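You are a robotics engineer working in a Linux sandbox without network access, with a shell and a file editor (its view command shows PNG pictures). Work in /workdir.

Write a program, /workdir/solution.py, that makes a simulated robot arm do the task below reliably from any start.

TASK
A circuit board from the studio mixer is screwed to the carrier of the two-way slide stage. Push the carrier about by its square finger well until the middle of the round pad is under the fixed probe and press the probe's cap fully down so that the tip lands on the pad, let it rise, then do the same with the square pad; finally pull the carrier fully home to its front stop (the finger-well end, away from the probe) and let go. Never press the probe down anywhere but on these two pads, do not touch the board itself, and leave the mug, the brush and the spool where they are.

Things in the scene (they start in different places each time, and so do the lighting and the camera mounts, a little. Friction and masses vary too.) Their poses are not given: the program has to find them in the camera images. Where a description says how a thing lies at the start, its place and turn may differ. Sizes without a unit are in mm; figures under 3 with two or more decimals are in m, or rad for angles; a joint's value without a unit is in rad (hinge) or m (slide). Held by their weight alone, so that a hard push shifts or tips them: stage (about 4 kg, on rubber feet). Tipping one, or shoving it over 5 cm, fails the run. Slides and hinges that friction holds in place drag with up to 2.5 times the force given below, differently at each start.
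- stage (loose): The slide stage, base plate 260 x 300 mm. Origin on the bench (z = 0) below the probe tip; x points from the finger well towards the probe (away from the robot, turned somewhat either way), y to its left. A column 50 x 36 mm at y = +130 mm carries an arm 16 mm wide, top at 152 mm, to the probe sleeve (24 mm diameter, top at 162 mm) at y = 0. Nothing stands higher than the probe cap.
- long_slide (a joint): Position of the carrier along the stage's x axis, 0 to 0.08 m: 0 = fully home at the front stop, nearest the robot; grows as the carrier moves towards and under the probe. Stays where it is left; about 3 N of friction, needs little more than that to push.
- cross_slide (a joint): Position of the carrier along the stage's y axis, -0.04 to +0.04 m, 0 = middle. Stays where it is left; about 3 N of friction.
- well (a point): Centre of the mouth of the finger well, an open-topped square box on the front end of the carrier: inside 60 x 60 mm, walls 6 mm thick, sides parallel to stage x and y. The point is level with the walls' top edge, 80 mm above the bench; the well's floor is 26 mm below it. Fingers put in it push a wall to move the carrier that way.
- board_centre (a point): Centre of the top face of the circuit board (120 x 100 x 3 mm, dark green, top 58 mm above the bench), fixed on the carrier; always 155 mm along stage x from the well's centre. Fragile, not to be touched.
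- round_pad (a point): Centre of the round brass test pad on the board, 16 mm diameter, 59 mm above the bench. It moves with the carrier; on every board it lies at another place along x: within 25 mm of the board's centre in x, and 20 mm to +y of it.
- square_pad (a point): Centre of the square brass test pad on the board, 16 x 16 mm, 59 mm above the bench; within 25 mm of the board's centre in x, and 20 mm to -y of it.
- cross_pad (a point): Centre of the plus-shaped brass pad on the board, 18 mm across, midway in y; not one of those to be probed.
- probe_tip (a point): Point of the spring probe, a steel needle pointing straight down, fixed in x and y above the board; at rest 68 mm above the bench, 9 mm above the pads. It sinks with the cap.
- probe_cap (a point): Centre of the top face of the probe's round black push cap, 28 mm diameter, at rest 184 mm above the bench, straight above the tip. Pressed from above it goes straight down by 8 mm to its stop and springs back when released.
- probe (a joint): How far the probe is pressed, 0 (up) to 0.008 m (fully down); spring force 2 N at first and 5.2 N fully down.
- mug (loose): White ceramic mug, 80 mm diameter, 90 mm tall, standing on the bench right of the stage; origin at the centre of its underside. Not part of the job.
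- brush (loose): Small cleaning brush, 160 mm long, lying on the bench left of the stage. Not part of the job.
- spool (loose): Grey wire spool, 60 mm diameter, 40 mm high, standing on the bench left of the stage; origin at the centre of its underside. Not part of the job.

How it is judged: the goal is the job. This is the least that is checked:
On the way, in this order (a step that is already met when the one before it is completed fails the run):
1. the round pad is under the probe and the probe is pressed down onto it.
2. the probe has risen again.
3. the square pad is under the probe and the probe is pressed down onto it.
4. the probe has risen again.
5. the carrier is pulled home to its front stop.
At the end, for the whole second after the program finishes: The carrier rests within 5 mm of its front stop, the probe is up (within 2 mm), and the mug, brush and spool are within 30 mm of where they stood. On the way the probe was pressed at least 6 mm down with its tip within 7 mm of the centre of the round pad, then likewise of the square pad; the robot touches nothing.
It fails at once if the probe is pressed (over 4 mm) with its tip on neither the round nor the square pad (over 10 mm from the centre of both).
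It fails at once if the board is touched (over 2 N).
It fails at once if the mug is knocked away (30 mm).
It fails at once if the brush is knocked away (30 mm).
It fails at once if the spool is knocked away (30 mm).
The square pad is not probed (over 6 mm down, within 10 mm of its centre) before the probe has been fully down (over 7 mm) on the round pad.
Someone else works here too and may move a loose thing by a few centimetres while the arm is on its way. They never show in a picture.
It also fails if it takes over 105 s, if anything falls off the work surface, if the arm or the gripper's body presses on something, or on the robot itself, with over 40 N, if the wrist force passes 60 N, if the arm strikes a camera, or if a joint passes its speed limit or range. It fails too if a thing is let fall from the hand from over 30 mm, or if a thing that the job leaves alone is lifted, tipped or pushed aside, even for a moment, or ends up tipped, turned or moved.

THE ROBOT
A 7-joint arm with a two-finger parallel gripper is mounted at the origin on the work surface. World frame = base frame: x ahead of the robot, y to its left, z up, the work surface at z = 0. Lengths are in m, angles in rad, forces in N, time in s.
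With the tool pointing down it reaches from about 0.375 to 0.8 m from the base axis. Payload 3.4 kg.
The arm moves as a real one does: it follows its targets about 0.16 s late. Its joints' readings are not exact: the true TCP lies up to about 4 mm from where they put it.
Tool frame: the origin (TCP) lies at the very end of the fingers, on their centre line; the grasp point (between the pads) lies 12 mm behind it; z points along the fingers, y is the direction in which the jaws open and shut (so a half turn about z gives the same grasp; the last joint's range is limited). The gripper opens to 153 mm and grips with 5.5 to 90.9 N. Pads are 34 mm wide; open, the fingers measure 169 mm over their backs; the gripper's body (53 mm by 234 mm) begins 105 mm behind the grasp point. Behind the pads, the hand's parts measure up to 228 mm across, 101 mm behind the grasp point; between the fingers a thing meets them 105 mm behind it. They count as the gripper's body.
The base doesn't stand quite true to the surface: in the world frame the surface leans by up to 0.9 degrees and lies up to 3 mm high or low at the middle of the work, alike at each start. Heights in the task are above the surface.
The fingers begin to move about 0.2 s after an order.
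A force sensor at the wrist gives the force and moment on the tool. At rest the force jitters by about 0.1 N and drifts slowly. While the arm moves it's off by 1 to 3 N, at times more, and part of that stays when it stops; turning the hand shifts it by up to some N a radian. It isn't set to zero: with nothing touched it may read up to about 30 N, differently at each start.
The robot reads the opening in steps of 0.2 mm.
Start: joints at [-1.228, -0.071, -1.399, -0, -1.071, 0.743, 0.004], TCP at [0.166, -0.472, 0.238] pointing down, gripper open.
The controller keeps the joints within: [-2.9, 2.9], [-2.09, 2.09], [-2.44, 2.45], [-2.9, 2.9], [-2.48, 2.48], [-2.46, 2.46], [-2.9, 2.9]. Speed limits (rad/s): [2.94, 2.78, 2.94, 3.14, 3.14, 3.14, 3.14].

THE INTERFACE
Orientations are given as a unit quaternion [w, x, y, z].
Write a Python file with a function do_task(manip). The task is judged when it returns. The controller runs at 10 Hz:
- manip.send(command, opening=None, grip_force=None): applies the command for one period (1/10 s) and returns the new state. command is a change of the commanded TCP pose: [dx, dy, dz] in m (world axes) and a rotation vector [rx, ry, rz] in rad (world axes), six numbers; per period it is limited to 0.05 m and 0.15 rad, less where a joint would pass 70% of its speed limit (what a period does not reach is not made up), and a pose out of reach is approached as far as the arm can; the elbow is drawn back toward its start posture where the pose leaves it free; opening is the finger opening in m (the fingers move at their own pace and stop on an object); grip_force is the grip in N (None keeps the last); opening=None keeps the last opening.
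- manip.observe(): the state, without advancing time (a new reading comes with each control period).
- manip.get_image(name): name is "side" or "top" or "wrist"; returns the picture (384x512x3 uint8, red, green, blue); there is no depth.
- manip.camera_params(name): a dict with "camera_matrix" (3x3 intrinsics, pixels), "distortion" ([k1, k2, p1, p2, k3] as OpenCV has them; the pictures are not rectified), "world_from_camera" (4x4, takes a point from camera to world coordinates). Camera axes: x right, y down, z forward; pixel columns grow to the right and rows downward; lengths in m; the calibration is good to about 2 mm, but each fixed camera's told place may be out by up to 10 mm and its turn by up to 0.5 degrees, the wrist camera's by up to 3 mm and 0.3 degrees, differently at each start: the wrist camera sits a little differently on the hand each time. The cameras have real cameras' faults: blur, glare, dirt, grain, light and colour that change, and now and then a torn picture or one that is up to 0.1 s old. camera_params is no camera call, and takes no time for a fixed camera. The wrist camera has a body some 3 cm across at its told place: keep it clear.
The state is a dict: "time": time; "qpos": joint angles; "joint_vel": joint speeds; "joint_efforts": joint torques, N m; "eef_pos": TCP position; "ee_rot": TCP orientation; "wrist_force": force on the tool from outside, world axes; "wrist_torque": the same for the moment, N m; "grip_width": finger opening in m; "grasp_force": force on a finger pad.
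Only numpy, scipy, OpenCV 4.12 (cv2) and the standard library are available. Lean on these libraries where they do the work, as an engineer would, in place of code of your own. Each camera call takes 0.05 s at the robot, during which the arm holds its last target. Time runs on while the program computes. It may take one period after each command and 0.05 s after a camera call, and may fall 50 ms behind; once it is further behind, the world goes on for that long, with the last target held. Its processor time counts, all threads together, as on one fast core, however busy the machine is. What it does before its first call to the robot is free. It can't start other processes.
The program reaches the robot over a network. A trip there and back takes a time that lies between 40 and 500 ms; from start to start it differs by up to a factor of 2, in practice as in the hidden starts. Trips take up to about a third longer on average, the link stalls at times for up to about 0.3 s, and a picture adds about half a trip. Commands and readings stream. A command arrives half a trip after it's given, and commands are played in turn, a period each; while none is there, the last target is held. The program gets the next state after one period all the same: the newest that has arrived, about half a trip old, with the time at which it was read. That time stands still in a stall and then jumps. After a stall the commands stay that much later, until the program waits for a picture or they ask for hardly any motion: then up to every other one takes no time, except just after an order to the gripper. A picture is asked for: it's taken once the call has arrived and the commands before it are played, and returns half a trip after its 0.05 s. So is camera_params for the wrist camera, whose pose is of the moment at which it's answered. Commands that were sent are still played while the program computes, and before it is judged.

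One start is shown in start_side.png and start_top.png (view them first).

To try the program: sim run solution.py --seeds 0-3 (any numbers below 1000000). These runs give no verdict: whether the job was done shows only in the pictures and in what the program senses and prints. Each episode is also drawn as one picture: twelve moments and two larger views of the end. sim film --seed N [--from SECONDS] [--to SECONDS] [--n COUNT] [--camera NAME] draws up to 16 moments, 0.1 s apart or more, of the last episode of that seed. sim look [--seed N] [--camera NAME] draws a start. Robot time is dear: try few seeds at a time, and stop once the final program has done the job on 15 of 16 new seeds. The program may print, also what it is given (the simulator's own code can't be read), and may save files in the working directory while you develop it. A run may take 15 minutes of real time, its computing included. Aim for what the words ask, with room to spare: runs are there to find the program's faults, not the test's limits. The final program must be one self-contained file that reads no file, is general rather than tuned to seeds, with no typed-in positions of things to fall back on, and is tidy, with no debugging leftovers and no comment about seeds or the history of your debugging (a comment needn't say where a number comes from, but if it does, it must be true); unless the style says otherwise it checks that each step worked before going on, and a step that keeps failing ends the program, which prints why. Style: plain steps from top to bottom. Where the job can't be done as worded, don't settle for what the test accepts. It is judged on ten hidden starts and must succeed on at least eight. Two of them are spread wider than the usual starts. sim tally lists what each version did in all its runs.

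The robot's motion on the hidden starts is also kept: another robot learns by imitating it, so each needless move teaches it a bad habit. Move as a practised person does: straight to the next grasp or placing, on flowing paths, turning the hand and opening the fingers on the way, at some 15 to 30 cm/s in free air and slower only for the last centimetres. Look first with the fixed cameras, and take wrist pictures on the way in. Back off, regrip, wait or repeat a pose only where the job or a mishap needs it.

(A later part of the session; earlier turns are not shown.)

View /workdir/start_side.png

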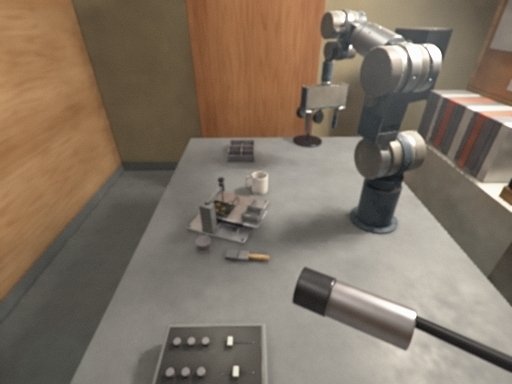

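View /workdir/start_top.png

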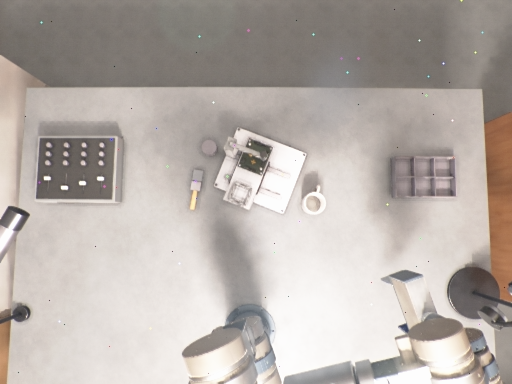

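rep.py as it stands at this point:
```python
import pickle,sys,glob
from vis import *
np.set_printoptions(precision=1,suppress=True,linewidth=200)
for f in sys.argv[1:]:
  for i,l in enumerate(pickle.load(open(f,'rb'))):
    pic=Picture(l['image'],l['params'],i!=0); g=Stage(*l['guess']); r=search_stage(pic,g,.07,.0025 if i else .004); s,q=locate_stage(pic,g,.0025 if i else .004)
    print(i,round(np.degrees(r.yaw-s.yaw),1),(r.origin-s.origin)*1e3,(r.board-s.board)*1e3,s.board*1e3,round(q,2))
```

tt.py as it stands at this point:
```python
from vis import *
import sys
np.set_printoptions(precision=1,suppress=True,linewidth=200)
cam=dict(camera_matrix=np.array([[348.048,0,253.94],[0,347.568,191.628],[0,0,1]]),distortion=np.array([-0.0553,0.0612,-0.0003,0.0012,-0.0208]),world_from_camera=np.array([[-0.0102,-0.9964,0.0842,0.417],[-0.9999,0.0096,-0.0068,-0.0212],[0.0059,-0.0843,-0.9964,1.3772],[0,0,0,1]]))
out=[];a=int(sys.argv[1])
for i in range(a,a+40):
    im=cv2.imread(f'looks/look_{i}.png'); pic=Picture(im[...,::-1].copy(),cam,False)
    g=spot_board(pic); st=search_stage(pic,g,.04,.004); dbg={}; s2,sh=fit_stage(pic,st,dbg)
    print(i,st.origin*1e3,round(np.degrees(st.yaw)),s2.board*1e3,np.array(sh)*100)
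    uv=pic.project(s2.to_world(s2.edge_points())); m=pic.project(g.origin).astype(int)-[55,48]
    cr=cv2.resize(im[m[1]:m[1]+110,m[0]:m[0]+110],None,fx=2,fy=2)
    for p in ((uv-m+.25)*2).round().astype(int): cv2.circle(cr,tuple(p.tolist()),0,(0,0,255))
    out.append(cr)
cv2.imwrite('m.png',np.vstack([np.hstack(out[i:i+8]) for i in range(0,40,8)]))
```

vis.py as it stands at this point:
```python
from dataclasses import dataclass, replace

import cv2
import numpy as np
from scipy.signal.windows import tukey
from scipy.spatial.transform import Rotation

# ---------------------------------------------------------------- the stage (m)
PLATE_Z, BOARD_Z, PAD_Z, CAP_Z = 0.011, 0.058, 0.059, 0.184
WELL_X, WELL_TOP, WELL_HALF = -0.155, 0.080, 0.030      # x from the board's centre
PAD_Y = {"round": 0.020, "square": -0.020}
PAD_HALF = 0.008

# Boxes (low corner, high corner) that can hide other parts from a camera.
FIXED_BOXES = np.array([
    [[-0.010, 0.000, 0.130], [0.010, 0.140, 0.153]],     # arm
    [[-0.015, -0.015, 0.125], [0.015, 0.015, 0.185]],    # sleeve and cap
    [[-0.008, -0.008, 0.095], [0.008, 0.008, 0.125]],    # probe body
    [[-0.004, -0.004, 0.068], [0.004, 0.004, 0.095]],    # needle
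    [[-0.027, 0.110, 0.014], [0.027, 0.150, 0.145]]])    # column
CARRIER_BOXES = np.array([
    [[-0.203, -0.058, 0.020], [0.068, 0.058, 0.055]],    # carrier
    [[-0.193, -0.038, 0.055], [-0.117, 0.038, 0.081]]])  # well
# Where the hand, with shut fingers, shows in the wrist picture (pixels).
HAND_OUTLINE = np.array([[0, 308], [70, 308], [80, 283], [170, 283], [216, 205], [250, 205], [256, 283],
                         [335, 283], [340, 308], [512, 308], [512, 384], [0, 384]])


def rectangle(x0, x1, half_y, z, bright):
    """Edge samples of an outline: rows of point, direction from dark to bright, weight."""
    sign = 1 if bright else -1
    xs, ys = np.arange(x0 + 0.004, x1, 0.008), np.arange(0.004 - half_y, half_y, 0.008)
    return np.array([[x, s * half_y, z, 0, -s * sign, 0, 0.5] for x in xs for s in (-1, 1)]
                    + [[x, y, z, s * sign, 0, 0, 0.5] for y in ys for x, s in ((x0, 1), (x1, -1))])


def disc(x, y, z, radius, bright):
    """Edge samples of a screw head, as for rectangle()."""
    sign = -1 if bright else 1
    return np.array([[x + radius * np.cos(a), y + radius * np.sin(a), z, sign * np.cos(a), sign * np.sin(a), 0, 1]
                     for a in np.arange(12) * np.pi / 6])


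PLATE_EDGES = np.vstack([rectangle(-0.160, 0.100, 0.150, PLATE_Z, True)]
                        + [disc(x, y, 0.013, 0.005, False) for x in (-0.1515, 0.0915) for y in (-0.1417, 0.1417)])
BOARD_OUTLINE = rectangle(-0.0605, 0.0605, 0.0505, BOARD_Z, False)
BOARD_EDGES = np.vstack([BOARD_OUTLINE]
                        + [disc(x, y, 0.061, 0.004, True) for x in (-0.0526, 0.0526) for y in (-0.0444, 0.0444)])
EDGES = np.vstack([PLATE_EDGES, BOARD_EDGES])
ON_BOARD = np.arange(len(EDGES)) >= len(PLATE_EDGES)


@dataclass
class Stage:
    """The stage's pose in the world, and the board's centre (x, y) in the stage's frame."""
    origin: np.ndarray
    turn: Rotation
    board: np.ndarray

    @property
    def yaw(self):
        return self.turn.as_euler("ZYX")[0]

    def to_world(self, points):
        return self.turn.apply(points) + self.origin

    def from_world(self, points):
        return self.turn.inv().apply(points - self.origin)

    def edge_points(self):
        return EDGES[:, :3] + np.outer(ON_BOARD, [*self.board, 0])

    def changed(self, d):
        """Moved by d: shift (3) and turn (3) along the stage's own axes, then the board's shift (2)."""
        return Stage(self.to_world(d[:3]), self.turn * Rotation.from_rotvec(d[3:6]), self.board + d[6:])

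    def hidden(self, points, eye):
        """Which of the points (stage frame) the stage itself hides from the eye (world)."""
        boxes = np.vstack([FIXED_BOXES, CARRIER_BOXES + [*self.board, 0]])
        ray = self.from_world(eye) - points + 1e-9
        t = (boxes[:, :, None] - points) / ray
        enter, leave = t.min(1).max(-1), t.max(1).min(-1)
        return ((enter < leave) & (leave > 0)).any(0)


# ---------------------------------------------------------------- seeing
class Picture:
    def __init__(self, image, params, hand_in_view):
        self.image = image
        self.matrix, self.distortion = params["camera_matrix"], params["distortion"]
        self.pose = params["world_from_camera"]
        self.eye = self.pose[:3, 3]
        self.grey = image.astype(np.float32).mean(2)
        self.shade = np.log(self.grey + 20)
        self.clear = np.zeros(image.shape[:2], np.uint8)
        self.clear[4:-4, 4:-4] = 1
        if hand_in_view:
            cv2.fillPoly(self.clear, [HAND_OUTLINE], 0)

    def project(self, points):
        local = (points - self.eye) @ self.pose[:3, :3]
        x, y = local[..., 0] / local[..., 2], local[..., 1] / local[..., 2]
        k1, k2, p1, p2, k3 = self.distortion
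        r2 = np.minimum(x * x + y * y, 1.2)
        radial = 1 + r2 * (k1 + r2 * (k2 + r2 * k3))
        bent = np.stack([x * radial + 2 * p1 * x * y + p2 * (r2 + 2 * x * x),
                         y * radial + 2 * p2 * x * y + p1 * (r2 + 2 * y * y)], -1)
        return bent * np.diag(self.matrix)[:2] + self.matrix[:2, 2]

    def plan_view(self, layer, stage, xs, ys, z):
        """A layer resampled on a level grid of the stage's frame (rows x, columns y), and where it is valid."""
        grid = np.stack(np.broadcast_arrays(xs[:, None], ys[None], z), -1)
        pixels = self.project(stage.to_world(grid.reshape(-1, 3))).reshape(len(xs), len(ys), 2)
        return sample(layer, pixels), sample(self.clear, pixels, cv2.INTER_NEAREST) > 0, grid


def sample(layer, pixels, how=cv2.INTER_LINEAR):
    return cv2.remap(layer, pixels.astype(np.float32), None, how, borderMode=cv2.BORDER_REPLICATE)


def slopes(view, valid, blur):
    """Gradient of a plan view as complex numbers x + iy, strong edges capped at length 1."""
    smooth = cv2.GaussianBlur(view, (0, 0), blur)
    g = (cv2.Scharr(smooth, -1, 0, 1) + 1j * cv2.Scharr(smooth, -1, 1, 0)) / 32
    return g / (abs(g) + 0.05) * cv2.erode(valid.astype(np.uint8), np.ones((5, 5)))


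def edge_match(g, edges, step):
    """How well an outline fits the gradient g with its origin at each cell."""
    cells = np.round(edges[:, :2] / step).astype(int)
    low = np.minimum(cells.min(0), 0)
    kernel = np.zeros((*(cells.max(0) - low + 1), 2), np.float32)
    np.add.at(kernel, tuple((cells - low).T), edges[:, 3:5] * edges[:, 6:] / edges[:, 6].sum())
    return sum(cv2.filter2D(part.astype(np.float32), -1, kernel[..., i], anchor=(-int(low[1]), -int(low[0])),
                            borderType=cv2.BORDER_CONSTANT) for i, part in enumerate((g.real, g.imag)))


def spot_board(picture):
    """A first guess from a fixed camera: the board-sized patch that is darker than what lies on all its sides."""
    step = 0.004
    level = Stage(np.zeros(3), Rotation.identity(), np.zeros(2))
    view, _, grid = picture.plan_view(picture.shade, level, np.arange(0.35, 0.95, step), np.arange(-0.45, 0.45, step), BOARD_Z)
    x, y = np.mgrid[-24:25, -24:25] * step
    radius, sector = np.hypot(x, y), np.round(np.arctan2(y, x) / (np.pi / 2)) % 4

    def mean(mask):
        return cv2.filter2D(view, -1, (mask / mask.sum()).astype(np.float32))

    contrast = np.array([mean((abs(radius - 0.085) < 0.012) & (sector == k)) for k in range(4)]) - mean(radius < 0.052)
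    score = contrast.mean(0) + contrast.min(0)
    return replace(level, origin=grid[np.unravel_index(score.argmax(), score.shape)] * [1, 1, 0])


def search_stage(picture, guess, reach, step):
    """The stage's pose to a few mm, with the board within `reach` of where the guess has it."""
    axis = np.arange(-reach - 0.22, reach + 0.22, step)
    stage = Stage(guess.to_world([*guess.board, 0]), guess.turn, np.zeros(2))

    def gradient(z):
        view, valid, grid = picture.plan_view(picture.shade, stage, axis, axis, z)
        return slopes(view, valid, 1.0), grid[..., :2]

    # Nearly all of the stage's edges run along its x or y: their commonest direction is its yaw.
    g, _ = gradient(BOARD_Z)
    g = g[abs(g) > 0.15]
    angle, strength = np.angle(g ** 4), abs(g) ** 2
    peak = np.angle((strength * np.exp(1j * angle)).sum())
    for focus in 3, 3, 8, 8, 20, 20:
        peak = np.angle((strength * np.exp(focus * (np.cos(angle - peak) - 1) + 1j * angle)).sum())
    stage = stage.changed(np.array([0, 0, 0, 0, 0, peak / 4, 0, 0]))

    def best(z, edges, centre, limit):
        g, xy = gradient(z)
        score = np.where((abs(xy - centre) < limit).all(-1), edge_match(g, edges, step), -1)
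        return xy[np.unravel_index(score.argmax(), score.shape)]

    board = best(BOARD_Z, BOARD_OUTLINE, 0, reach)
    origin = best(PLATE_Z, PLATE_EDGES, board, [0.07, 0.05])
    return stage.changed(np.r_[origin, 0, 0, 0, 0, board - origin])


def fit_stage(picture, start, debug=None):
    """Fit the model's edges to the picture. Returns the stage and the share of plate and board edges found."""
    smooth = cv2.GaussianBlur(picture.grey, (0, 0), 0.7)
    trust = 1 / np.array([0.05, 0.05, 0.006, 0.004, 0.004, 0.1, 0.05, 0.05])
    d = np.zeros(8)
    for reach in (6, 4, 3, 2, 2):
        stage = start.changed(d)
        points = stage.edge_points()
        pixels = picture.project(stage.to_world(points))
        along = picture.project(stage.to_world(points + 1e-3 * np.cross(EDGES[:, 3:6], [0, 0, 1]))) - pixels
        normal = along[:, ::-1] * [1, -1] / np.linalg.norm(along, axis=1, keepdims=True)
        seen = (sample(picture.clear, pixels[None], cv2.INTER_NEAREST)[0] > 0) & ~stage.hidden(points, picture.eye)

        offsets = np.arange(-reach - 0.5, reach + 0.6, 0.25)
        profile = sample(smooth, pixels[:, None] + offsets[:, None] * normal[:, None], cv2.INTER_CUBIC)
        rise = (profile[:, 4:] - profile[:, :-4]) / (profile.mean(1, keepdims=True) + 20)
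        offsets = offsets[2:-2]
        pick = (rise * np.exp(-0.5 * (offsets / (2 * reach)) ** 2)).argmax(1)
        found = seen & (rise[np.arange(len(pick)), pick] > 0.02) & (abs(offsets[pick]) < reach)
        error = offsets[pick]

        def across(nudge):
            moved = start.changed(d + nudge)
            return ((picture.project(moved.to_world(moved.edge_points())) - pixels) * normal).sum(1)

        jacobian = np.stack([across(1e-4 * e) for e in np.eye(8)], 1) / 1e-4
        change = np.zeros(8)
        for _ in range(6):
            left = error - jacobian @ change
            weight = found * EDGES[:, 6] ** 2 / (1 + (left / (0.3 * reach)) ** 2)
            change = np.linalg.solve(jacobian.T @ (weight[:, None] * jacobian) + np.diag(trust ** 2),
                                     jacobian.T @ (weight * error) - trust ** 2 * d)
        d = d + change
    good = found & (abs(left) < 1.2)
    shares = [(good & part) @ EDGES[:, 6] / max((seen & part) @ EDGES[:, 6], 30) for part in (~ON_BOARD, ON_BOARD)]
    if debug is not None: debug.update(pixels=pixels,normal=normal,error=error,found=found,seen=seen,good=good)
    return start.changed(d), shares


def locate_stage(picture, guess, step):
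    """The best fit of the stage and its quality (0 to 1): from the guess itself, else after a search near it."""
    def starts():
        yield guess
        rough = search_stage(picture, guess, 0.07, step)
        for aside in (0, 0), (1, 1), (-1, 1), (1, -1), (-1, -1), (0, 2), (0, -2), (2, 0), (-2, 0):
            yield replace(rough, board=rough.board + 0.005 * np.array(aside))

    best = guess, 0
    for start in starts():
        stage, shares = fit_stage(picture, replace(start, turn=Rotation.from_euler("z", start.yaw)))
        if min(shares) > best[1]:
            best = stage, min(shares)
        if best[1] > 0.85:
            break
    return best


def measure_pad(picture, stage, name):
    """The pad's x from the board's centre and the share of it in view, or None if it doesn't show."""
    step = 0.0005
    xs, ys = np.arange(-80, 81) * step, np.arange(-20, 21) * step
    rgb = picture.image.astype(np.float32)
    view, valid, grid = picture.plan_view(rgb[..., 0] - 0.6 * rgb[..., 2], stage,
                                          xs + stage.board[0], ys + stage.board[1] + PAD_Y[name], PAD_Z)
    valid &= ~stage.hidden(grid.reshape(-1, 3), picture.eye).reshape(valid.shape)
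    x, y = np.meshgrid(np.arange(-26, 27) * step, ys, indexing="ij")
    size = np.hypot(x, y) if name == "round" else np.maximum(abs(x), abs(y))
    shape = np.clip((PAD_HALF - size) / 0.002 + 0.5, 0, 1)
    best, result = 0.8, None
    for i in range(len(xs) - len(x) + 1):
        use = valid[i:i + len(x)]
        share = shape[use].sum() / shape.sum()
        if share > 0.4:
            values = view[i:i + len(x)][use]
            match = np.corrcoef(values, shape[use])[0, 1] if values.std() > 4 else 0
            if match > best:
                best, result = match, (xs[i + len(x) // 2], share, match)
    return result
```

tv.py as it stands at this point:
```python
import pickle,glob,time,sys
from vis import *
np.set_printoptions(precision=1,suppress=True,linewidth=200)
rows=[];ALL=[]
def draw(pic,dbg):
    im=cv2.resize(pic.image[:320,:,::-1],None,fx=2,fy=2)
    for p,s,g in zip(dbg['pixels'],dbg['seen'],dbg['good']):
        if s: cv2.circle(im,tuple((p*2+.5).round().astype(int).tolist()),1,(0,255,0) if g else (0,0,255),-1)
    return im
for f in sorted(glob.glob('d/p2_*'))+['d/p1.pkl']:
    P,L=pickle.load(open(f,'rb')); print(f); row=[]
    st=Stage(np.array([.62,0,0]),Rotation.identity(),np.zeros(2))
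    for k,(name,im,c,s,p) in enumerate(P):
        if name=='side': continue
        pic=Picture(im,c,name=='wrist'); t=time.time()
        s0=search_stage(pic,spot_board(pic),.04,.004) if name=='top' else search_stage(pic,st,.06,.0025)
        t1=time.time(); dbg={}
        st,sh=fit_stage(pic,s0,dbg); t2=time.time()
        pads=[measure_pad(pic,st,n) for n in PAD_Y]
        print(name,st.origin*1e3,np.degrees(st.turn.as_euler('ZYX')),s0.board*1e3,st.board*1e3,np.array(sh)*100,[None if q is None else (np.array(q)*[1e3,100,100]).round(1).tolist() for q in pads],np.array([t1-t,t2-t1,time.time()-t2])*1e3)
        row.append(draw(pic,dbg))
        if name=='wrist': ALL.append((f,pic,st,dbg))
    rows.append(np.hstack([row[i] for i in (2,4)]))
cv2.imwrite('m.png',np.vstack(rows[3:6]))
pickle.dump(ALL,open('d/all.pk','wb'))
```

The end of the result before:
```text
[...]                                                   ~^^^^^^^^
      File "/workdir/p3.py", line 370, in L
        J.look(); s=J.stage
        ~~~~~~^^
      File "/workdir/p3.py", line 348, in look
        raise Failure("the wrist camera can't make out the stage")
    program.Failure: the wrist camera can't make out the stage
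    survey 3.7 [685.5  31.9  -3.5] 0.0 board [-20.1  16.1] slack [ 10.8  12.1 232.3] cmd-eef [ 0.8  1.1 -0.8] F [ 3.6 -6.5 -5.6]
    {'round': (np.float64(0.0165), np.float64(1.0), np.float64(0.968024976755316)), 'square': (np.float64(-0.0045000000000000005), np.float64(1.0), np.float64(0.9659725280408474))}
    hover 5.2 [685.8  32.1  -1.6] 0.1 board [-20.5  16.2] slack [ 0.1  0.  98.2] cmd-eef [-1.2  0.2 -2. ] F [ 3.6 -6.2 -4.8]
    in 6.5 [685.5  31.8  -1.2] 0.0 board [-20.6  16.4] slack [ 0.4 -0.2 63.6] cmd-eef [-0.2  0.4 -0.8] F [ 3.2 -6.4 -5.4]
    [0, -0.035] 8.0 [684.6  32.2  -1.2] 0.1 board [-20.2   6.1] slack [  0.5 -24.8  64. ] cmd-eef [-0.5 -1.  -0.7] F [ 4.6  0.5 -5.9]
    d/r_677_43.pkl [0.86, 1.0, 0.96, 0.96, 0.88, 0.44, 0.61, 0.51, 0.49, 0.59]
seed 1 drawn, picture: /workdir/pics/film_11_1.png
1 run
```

```bash
cd /workdir; python3 - <<'E'
import pickle
from vis import *
l=pickle.load(open('d/r_677_43.pkl','rb'))[5]
pic=Picture(l['image'],l['params'],True); guess=Stage(*l['guess'])
axis=np.arange(-.29,.29,.0025); st=Stage(guess.to_world([*guess.board,0]),guess.turn,np.zeros(2))
v,valid,_=pic.plan_view(pic.shade,st,axis,axis,BOARD_Z); g=slopes(v,valid,1.)
a=np.degrees(np.angle(g**4)/4)
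h=np.histogram(a,np.arange(-15,16),weights=abs(g)**2)[0];print(h.round(1))
im=np.hstack([cv2.normalize(v,None,0,255,cv2.NORM_MINMAX),abs(g)*255,np.clip(128+a*10,0,255)*(abs(g)>.15)]).astype(np.uint8)
cv2.imwrite('m.png',cv2.resize(im,None,fx=2.7,fy=2.7,interpolation=0))
E
```

View /workdir/m.png

```text
[29.6 41.7 42.  42.9 32.  35.  35.5 36.8 36.5 36.2 40.5 47.1 50.1 47.1
 45.5 31.5 35.3 21.9 40.8 33.5 29.4 28.6 25.6 24.5 25.8 27.7 20.1 17.4
 19.6 15.8]
```

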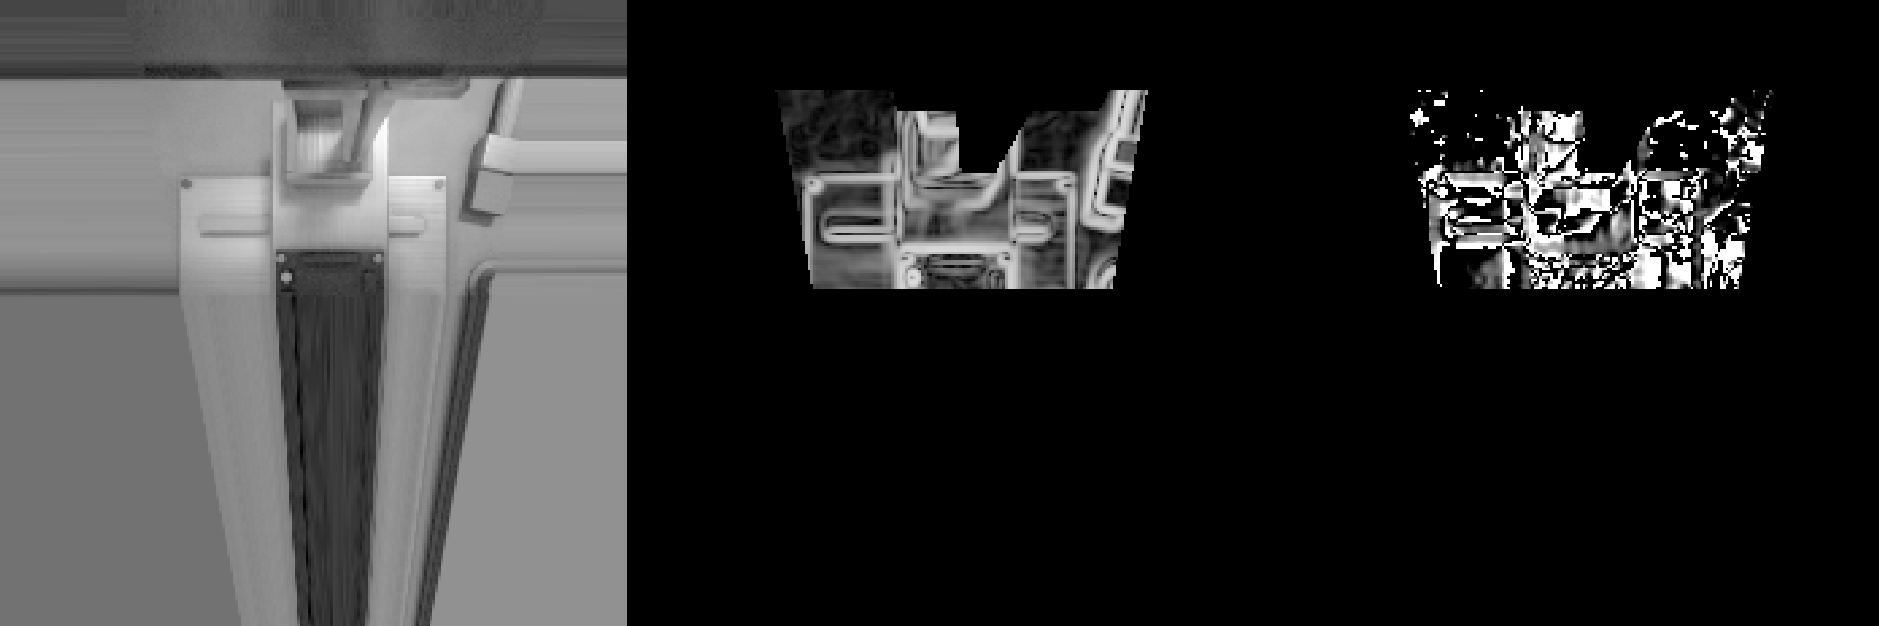

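```bash
cd /workdir; python3 - <<'E'
s=open('vis.py').read()
a=s.index("    # Nearly all of the stage's edges"); b=s.index("    def best(z")
s=s[:a]+'''    # The stage's long edges run along its x or y: seen along the right yaw they pile up most sharply.
    g, xy = gradient(BOARD_Z)
    strong = (abs(g) > 0.3) & (np.linalg.norm(xy - [-0.03, 0], axis=-1) < 0.24)
    g, place = g[strong], xy[strong] @ [1, 1j] / step

    def sharpness(yaw):
        back = np.exp(-1j * yaw)
        return sum((np.bincount((part(place * back) + len(axis)).astype(int), part(g * back)) ** 2).sum()
                   for part in (np.real, np.imag))

    yaw = max(np.radians(np.arange(-45, 45.5, 0.5)), key=sharpness)
    stage = stage.changed(np.array([0, 0, 0, 0, 0, yaw, 0, 0]))

'''+s[b:]
open('vis.py','w').write(s)
s=open('tv.py').read()
s=s.replace("s0.board*1e3,","round(np.degrees(s0.yaw-st.yaw),1),s0.board*1e3,")
open('tv.py','w').write(s)
E
python3 rep.py d/r_*.pkl;python3 tv.py | sed 's/\[\[.*\] \[/[/; s/\[None.*\] \[/[/'; python3 tt.py 1 | awk '{printf "%s | ",$0} NR%2==0{print ""}'
```

```text
0 0.9 [-0.8  1.2 11.1] [0.7 4. ] [-20.7  16. ] 0.86
1 -0.4 [ 0.6 -0.4 -7.6] [-2.4  1.4] [-20.1  16.1] 1.0
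2 0.4 [-0.3  1.1 -1.9] [ 0.5 -1.2] [-20.5  16.2] 0.96
3 0.1 [-0.1 -1.  -0.4] [0.6 1.1] [-20.6  16.4] 0.96
4 -0.1 [ 0.3 -1.4  0.1] [0.2 1.4] [-20.2   6.1] 0.88
5 0.1 [ 2.  -0.9 -0. ] [-2.2 -0.2] [-20.3  20.2] 0.9
6 0.1 [ 2.1 -0.8 -0. ] [-2.3 -0.2] [-20.2  20.2] 0.9
7 0.1 [ 2.1 -0.8  0. ] [-2.3 -0.2] [-20.2  20.2] 0.88
8 0.0 [ 2.  -0.9 -0. ] [-2.3 -0.2] [-20.2  20.2] 0.9
9 0.0 [ 2.  -0.9 -0.1] [-2.2 -0.2] [-20.3  20.2] 0.88
d/p2_0.582_0.192.pkl
top [618.2 204.7 -10.9] [17.  0. -0.] 0.5 [-44.   4.] [-40.7  15. ] [98.6 79.3] [36.4  8.4 24.2]
wrist [622.5 206.3  -6.4] [17.5  0.1  0. ] -0.5 [-40.  15.] [-40.4  14.9] [98.4 97.7] [47.1  8.3 23.5]
wrist [619.8 207.8  -5.7] [18.1  0.1 -0. ] -0.6 [-40.  15.] [-40.6  14.7] [ 99. 100.] [51.   8.4 22.6]
wrist [623.8 204.5  -6.2] [17.   0.1 -0.1] 0.1 [-47.5  15. ] [-41.   14.9] [100. 100.] [49.5  8.8 24.1]
wrist [630.1 209.2   1.2] [17.5  0.  -0.1] -0.4 [-40.  15.] [-41.6  14.8] [100. 100.] [46.8 10.1 20.6]
wrist [614.3 203.4  -9.5] [17.5  0.  -0.1] 0.0 [-42.5   5. ] [-40.3   4.9] [99.  32.9] [52.6  9.6 23.9]
wrist [622.1 206.2  -4.2] [17.5 -0.1 -0.1] 0.0 [-40.  15.] [-40.8  14.8] [100. 100.] [48.   8.1 20. ]
d/p2_0.602_-0.020.pkl
top [635.2 -34.6  -8.8] [-10.9   0.   -0. ] 0.4 [-36.   8.] [-36.8  18.2] [98.1 87.7] [34.3  8.  22.9]
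wrist [638.6 -24.1  -1.9] [-10.8  -0.    0. ] -0.1 [-37.5  15. ] [-37.5  16.8] [100.   98.4] [42.   8.1 20.6]
wrist [635.  -22.4  -2.1] [-10.2  -0.   -0. ] -0.6 [-37.5  15. ] [-37.3  16.6] [ 96.6 100. ] [42.6  8.2 19.1]
wrist [637.2 -26.3  -3. ] [-11.2  -0.   -0. ] 0.5 [-40.  15.] [-37.6  16.8] [100. 100.] [48.6  8.8 24.2]
wrist [644.7 -23.8   4.2] [-10.7  -0.1  -0. ] -0.5 [-40.  15.] [-38.4  16.3] [100.   89.2] [42.9  8.5 17.2]
wrist [627.  -24.9  -6.9] [-10.7  -0.1  -0. ] 0.0 [-40.   17.5] [-36.8  16.9] [100. 100.] [44.1  8.  22.9]
wrist [634.  -24.   -0.6] [-10.6  -0.1  -0.1] -0.1 [-37.5  17.5] [-37.2  16.7] [ 97.6 100. ] [44.1  8.3 18.6]
d/p2_0.606_0.016.pkl
top [597.6   3.8 -14.1] [-19.3   0.   -0. ] -0.7 [ 4. 16.] [ 3.7 13.9] [99.  80.5] [34.7  8.7 18.3]
wrist [608.9   5.7  -5.9] [-18.7  -0.   -0.1] -0.7 [ 5. 15.] [ 3.9 14.1] [100.   98.5] [40.9  8.2 17.4]
wrist [606.4   6.1  -5.7] [-18.4  -0.   -0.1] -0.3 [ 5. 15.] [ 3.9 14.1] [100. 100.] [42.   8.  19.5]
wrist [607.3   3.2  -6.7] [-19.    0.   -0.1] -0.4 [ 5. 15.] [ 4.  14.1] [ 97.5 100. ] [49.   9.2 18. ]
wrist [616.8   7.2   1.2] [-18.5  -0.   -0.1] 0.5 [ 5.  12.5] [ 3.2 13.6] [100. 100.] [43.1  8.9 16.2]
wrist [597.2   3.7 -10.9] [-18.5  -0.   -0.1] -0.0 [0.  7.5] [ 4.4 14.6] [ 91. 100.] [45.1  8.7 17.7]
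wrist [605.1   5.2  -4.4] [-18.4  -0.1  -0.1] -0.1 [ 2.5 15. ] [ 3.8 14. ] [ 92.8 100. ] [49.1 10.2 19.1]
d/p2_0.638_0.244.pkl
top [665.5 217.3  -9.1] [ 2.6  0.  -0. ] 0.4 [-20.  36.] [-23.3  22.3] [98.6 39.2] [34.4  8.4 24.5]
wrist [667.9 223.5  -3.8] [ 2.6  0.  -0.1] 0.0 [-22.5  32.5] [-20.5  32.6] [96.2 99.1] [44.9  8.6 22.1]
wrist [664.3 222.   -3.9] [ 3.2  0.1 -0.2] -0.6 [-22.5  35. ] [-20.6  32.8] [ 99. 100.] [38.6  7.6 16.4]
wrist [666.6 219.   -5.7] [ 2.2  0.1 -0.2] 1.0 [-20.   32.5] [-20.4  33.2] [ 99.1 100. ] [46.4  8.5 23.3]
wrist [673.  225.4   1.1] [ 2.7  0.1 -0.2] 0.4 [-22.5  32.5] [-21.   32.4] [100. 100.] [43.1  9.  17.8]
wrist [658.5 217.4  -8.1] [ 2.6  0.1 -0.2] 0.1 [-25.  35.] [-19.9  33.5] [ 98.1 100. ] [46.5  8.4 24.8]
wrist [664.7 220.6  -2. ] [ 2.7  0.1 -0.2] -0.0 [-20.   32.5] [-20.9  32.9] [ 99. 100.] [46.1  8.  15.7]
d/p2_0.666_0.008.pkl
top [648.8 -11.8  -6.8] [-32.4   0.   -0. ] 0.4 [ 4. 28.] [ 2.3 28.4] [98.1 91.9] [33.5  8.3 19.3]
wrist [640.1  -9.7  -4. ] [-32.3   0.   -0. ] -0.1 [ 2.5 27.5] [ 3.3 28. ] [92.  97.3] [40.9  8.6 19.2]
wrist [636.9 -10.2  -3.9] [-31.6  -0.   -0.1] -0.2 [ 2.5 27.5] [ 3.1 28. ] [98. 98.] [43.1  8.8 17.9]
wrist [637.1 -13.7  -4.7] [-32.7   0.   -0.1] 0.1 [ 2.5 27.5] [ 2.7 28.2] [100. 100.] [45.2  8.1 19.4]
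wrist [646.7  -9.4   2.7] [-32.2  -0.1  -0.1] 0.5 [ 2.5 27.5] [ 2.2 26.6] [ 94.4 100. ] [47.6  9.4 20.7]
wrist [627.3 -14.1  -8.2] [-32.3  -0.1  -0.1] 0.1 [ 0.  27.5] [ 3.5 28.8] [100. 100.] [48.   9.1 20.1]
wrist [634.9 -10.3  -1.9] [-32.   -0.1  -0.1] -0.3 [ 5.  27.5] [ 3.2 27.8] [ 98.2 100. ] [47.4  9.4 22.9]
d/p2_0.698_0.052.pkl
top [663.1  26.8  -9. ] [ 2.4  0.  -0. ] 0.6 [36. 24.] [34.1 24.6] [97.4 84.6] [33.8  8.3 17.9]
wrist [668.   36.2  -1.2] [ 2.5 -0.  -0.2] -0.1 [37.5 25. ] [34.6 23.3] [94.7 98. ] [39.6  8.3 17.6]
wrist [664.2  32.9  -1.2] [ 3.   0.  -0.2] -0.5 [35. 25.] [34.8 23.7] [ 99.5 100. ] [42.1  8.2 20.4]
wrist [668.1  30.7  -3. ] [ 2.   0.  -0.1] 1.5 [32.5 22.5] [34.7 24. ] [100. 100.] [44.7  8.1 20.6]
wrist [675.2  33.3   3.1] [ 2.3 -0.1 -0.1] -0.4 [35. 25.] [33.7 23.9] [ 98.2 100. ] [39.3  8.4 13.5]
wrist [656.3  31.6  -6.6] [ 2.4  0.  -0.1] -0.5 [32.5 22.5] [35.7 23.6] [ 98.3 100. ] [43.9  9.4 19.4]
wrist [663.3  31.5   0. ] [ 2.3  0.  -0.2] 0.1 [35. 25.] [34.7 23.8] [100. 100.] [48.1  8.7 23.5]
d/p1.pkl
top [676.8  43.1 -11.2] [-0.3  0.  -0. ] 0.3 [-16.  20.] [-20.7  16. ] [98.6 87.4] [35.9  8.  22.8]
wrist [685.3  32.7  -4. ] [ 0.2  0.1 -0. ] -0.5 [-17.5  17.5] [-20.   16.2] [100. 100.] [40.5  8.5 21. ]
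wrist [684.   31.9  -3.7] [0.1 0.1 0. ] 0.0 [-22.5  17.5] [-20.   16.3] [ 99.1 100. ] [39.9  8.5 19. ]
wrist [684.   31.9  -2.5] [0.1 0.1 0. ] 0.5 [-22.5  15. ] [-20.   16.3] [ 94.2 100. ] [40.9  8.3 15.1]
wrist [683.7  29.3  -1.5] [0.1 0.1 0. ] 0.0 [-22.5  15. ] [-20.4  16.4] [ 86.6 100. ] [39.6  8.1 21.4]
wrist [687.4  33.   -1.7] [0.1 0.1 0. ] 0.5 [-22.5  15. ] [-20.1  16.3] [89.9 97.4] [39.1  8.5 21.9]
wrist [689.9  33.4  -1.2] [0.1 0.1 0. ] 0.0 [-22.5  15. ] [-20.5  16.1] [ 96. 100.] [45.5  8.5 22.8]
wrist [685.7  32.   -3.1] [0.1 0.1 0. ] -0.1 [-22.5  17.5] [-20.2  16.2] [100. 100.] [44.6  8.5 21.2]
wrist [685.8  32.   -2.7] [0. 0. 0.] 0.1 [-20.   17.5] [-20.2  16.3] [100. 100.] [48.4  8.6 20.9]
wrist [685.1  31.5  -2.6] [-0.  0.  0.] 0.1 [-20.   17.5] [-20.3  16.3] [100. 100.] [49.7  8.4 16.2]
1 [678.  30.   0.] 0 [-19.7  15.2] [83.7 84.9] | 2 [642.5 -14.9   0. ] -34 [ 3.  27.3] [97.1 89.9] | 
3 [655.3 -57.9   0. ] -13 [-37.2  14.8] [94.7 51.7] | 4 [598.7 -22.1   0. ] -20 [ 3.2 13.5] [91.4 79.9] | 
5 [628.7 203.3   0. ] 18 [-41.1  14.2] [95.7 79.5] | 6 [666.2  25.7   0. ] 0 [33.3 23.8] [98.4 77.2] | 
7 [674. 182.   0.] 0 [-25.6  23.2] [95.2 40.5] | 8 [614.2 -37.    0. ] -16 [24.5 13.2] [100.   75.8] | 
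9 [589.1 -88.1   0. ] 14 [12.7 34.4] [93.8 81.2] | 10 [663.7 -52.9   0. ] -24 [-6.5  3.8] [92.8 75.8] | 
11 [652.6 -57.6   0. ] -22 [-32.3  32.8] [81.8 74.8] | 12 [590. 198.   0.] 0 [-16.6   6.5] [99.5 79.9] | 
13 [697.2 163.7   0. ] 16 [-37.9  35.9] [88.5 77.1] | 14 [692.7 -30.    0. ] -3 [ 5.5 19.8] [99.5 78.5] | 
15 [654.8  70.5   0. ] -31 [2.4 3.8] [84.2 79.9] | 16 [ 636.9 -140.3    0. ] -20 [4.9 1.4] [95.2 78.4] | 
17 [677.9  10.4   0. ] 17 [-29.1  15.6] [97.6 75.2] | 18 [574.6 126.7   0. ] -25 [30.3 20.2] [92.8 85.2] | 
19 [657.8 184.3   0. ] -14 [-19.2  24.8] [95.2 79.9] | 20 [657.4 -25.2   0. ] 14 [-13.8   1.4] [97.6 83.2] | 
21 [555.  -20.5   0. ] -24 [ 6.9 36. ] [98.1 83.2] | 22 [666.5 -59.1   0. ] 8 [-7.  38.6] [99.5 80.9] | 
23 [634.  -60.8   0. ] -26 [ 7.1 28.7] [90.9 68.5] | 24 [ 621.1 -162.3    0. ] -2 [ 0.7 22.8] [99.  81.4] | 
25 [ 682.1 -121.7    0. ] 0 [-43.    6.4] [88.  77.6] | 26 [ 618.5 -106.9    0. ] 2 [32.1 25.4] [95.4 59.3] | 
27 [666.   2.   0.] 0 [29.1 28.1] [95.9 79.7] | 28 [703.3 -23.2   0. ] -20 [-39.6  11.7] [97.1 76.9] | 
29 [666.8  -5.4   0. ] -20 [-35.3   2.9] [98.1 85.5] | 30 [ 604.  -119.9    0. ] -8 [18.5 32.3] [99.  86.7] | 
31 [683.6 -29.7   0. ] 24 [ 9.2 -0.7] [90.4 86.6] | 32 [651.9 123.1   0. ] 22 [26.5 42.6] [99.  49.7] | 
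33 [644.7 106.1   0. ] -6 [ 0.5 14.1] [99.  80.5] | 34 [666.5  43.7   0. ] 10 [-5.8 25.7] [89.  58.4] | 
35 [619.9  58.7   0. ] 18 [-37.4   0.7] [99.5 79.3] | 36 [649.2 -13.4   0. ] -14 [10.2 17.1] [100.   71.8] | 
37 [628.6 -90.6   0. ] 15 [-18.5  17.9] [98.6 78.8] | 38 [ 617.7 -189.1    0. ] -2 [29.3  1.2] [99.  79.2] | 
39 [643.7 105.    0. ] 12 [ 2.  26.9] [86.6 63.8] | 40 [676.4  -5.9   0. ] -26 [ 9.1 34.2] [91.9 78.5] |
```

```bash
cd /workdir; cat vis.py ctl.py exp3.py dump.py > p3.py; sim run p3.py --seeds 1
```

View /workdir/m.png

```text
seed 1: ran (36.6 s, 0.77 s of it while the program computed)
  peaks (forces smoothed over 0.04 s; joint_speed as a share of its limit): {'wrist_N': 25.46, 'joint_speed': 0.3}
  printed:
    survey 3.7 [685.5  31.9  -3.5] -0.0 board [-20.1  16.1] slack [ 10.9  12.  232.4] cmd-eef [ 0.8  1.1 -0.8] F [ 3.6 -6.5 -5.6]
    {'round': (np.float64(0.0165), np.float64(1.0), np.float64(0.9682151056607322)), 'square': (np.float64(-0.0045000000000000005), np.float64(1.0), np.float64(0.9656826947159348))}
    hover 5.2 [685.8  32.1  -1.6] 0.1 board [-20.5  16.2] slack [ 0.1  0.1 98.1] cmd-eef [-1.2  0.2 -2. ] F [ 3.6 -6.2 -4.8]
    in 6.5 [685.5  31.9  -1.1] 0.0 board [-20.5  16.4] slack [ 0.4 -0.2 63.6] cmd-eef [-0.2  0.4 -0.8] F [ 3.2 -6.4 -5.4]
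    [0, -0.035] 8.0 [684.7  32.3  -1.3] 0.1 board [-20.2   6. ] slack [  0.5 -24.8  64.1] cmd-eef [-0.4 -1.  -0.6] F [ 4.5  0.5 -5.9]
    [0, 0.035] 10.0 [684.9  31.7  -1.2] 0.0 board [-20.3  20.1] slack [-0.2 21.3 63.9] cmd-eef [-0.3  1.9 -0.6] F [  4.4 -13.4  -5.8]
    [0.025, 0] 11.6 [684.4  31.9  -1.3] 0.1 board [-10.6  20.1] slack [15.8  0.  64.1] cmd-eef [ 2.  -0.5  0.1] F [-1.2 -1.6 -5.3]
    [-0.025, 0] 13.3 [684.8  31.7  -1.3] 0.0 board [-22.1  20.2] slack [-13.9  -0.2  64. ] cmd-eef [-1.1  0.5 -0.9] F [ 8.7 -5.6 -7.5]
    pull 14.6 [685.3  31.8  -1. ] 0.0 board [-36.7  20.2] slack [-12.9  -0.   63.8] cmd-eef [-0.2  0.6 -0.8] F [ 8.4 -8.  -5.7]
    home 15.4 [685.1  31.9  -1. ] 0.1 board [-38.5  20.2] slack [-12.9   0.   63.7] cmd-eef [-0.2  0.6 -0.8] F [ 8.5 -8.3 -5.5]
    home 16.1 [685.1  31.8  -1.1] 0.1 board [-40.4  20.2] slack [-13.   -0.1  63.8] cmd-eef [-0.2  0.6 -0.8] F [ 8.2 -8.3 -5.5]
    home 16.9 [685.4  31.8  -1. ] 0.0 board [-42.6  20.2] slack [-13.   -0.1  63.7] cmd-eef [-0.3  0.6 -0.8] F [ 8.3 -8.1 -5.4]
    home 17.6 [685.1  31.9  -1.1] 0.1 board [-44.4  20.2] slack [-13.   -0.   63.8] cmd-eef [-0.2  0.6 -0.8] F [ 8.7 -8.  -5.4]
    home 18.3 [685.3  31.9  -0.9] 0.1 board [-45.5  20.1] slack [-14.1   0.1  63.7] cmd-eef [-1.4  0.6 -0.9] F [11.1 -9.  -7.2]
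    home 19.1 [685.4  32.   -1. ] 0.1 board [-45.6  20.2] slack [-16.    0.2  63.8] cmd-eef [-3.4  0.5 -1.1] F [ 15.8 -10.1 -10.7]
    home 19.8 [683.9  32.   -0.8] 0.1 board [-45.7  20.3] slack [-16.4  -0.2  63.5] cmd-eef [-3.8  0.4 -1.1] F [ 16.1  -8.3 -11.3]
    home 20.6 [681.9  32.3  -0.8] 0.2 board [-45.6  20.3] slack [-16.5  -0.2  63.6] cmd-eef [-3.8  0.3 -1.1] F [ 16.2  -7.8 -11.6]
    home 21.4 [679.9  32.3  -0.8] 0.2 board [-45.6  20.3] slack [-16.5  -0.1  63.5] cmd-eef [-3.8  0.3 -1.1] F [ 16.7  -7.5 -11.8]
    home 22.3 [677.9  32.4  -0.7] 0.2 board [-45.6  20.4] slack [-16.4  -0.3  63.4] cmd-eef [-3.8  0.3 -1.2] F [ 16.7  -7.7 -11.4]
    home 23.0 [675.9  32.7  -0.9] 0.2 board [-45.5  20.1] slack [-16.6  -0.2  63.6] cmd-eef [-3.9  0.3 -1.2] F [ 16.6  -7.5 -11.5]
    home 23.8 [673.9  32.6  -0.8] 0.2 board [-45.5  20.3] slack [-16.5  -0.3  63.5] cmd-eef [-3.9  0.3 -1.2] F [ 16.6  -7.2 -11.2]
    goal [-16.5 -20. ] 26.1 [672.7  33.3  -1.1] 0.2 board [-10.5 -16.1] slack [  8.2 -24.6  64.4] cmd-eef [ 2.3 -0.8 -0.2] F [-1.2  0.8 -1.8]
    goal [-16.5 -20. ] 27.2 [672.7  33.3  -1.3] 0.2 board [-11.6 -20. ] slack [  3.3 -24.6  64.6] cmd-eef [-2.3 -0.8 -0.6] F [ 8.5  0.5 -9.5]
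    cap 29.6 [670.9  33.   -4. ] 0.1 board [-11.9 -19.9] slack [168.3  20.2 207.7] cmd-eef [ 0.8  0.7 -1.6] F [ 4.  -6.4 -5.1]
    30.2 0.1896 [  0.3  -0.2 197.9] [-1.2 -0.3 -0.5]
    30.2 0.1892 [ -0.3  -0.3 195. ] [-0.3  0.4 -0.6]
    30.4 0.1888 [ -0.6  -0.3 191. ] [-0.   0.2 -0.4]
    30.4 0.1884 [ -0.3  -0.3 190.4] [0.2 0.2 0.1]
    30.6 0.188 [  0.3  -0.2 190.5] [-0.2  0.3  0.1]
    30.7 0.1876 [  0.4  -0.2 190.2] [-0.2  0.2 -0.1]
    30.8 0.1872 [  0.3  -0.2 189.6] [-0.5  0.2 -0.3]
    30.9 0.1868 [  0.2  -0.2 189.1] [-0.5 -0.1  0. ]
    31.0 0.1864 [  0.1  -0.2 188.6] [ 0.   0.  -0.3]
    31.1 0.186 [  0.1  -0.2 188.2] [-0.3 -0.  -0.1]
    31.1 0.1856 [  0.2  -0.2 188. ] [-0.5  0.2  1.2]
    31.3 0.1852 [  0.2  -0.2 187.6] [-0.7 -0.   1.7]
    31.4 0.1848 [  0.2  -0.2 187.2] [-0.8 -0.3  2. ]
    31.4 0.1844 [  0.2  -0.2 186.8] [-1.1  0.1  2.1]
    31.6 0.184 [  0.2  -0.2 186.4] [-0.8  0.4  2.1]
    31.7 0.1836 [  0.2  -0.2 186. ] [-0.8  0.5  2. ]
    31.8 0.1832 [  0.2  -0.3 185.7] [-1.1  0.8  2.4]
    31.9 0.1828 [  0.2  -0.3 185.3] [-1.6  1.   2.6]
    31.9 0.1824 [  0.2  -0.3 184.9] [-1.4  1.5  2.6]
    32.0 0.182 [  0.2  -0.3 184.4] [-1.3  1.4  2.8]
    32.2 0.1816 [  0.2  -0.3 183.8] [-1.3  1.4  2.9]
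    32.2 0.1812 [  0.2  -0.3 183.5] [-1.4  1.3  3.4]
    32.4 0.1808 [  0.2  -0.3 183. ] [-1.6  1.8  3.8]
    32.4 0.1804 [  0.2  -0.3 182.7] [-1.4  1.9  3.5]
    32.5 0.18 [  0.2  -0.3 182.2] [-1.5  1.9  3.9]
    32.7 0.1796 [  0.2  -0.3 181.8] [-1.3  1.7  4.2]
    32.8 0.1792 [  0.2  -0.3 181.4] [-1.7  1.7  4.4]
    32.9 0.1788 [  0.2  -0.3 181. ] [-1.5  1.8  4.7]
    33.0 0.1784 [  0.2  -0.3 180.6] [-1.6  2.1  4.9]
    33.1 0.178 [  0.2  -0.3 180.2] [-1.6  1.8  4.8]
    33.1 0.1776 [  0.2  -0.3 180. ] [-2.3  1.9  9.8]
    33.2 0.1772 [  0.2  -0.3 179.9] [-3.   1.8 11.5]
    33.3 0.1768 [  0.2  -0.3 179.9] [-3.7  1.9 15.2]
    [  0.2  -0.3 179.8] [-4.7  1.8 18.8]
    [  0.3  -0.3 179.7] [-5.5  2.1 21.9]
    [  0.3  -0.3 179.7] [-6.   1.9 24.2]
    [  0.3  -0.3 179.7] [-6.3  1.9 24.6]
    [  0.3  -0.3 179.7] [-6.4  1.9 24.6]
    up 35.1 [671.1  32.7  -3.3] 0.1 board [-11.8 -19.9] slack [166.7  20.3 204.3] cmd-eef [ 0.   0.6 -0.2] F [ 3.8 -6.5 -5. ]
    d/r_677_43.pkl [0.86, 1.0, 0.94, 0.91, 0.87, 0.88, 0.88, 0.92, 0.9, 0.89, 0.91, 0.86, 0.91, 0.91, 0.87, 0.89, 0.86, 0.83, 0.87, 0.87, 0.86, 0.88, 0.92, 0.99, 0.99]
seed 1 drawn, picture: /workdir/pics/film_12_1.png
1 run
```

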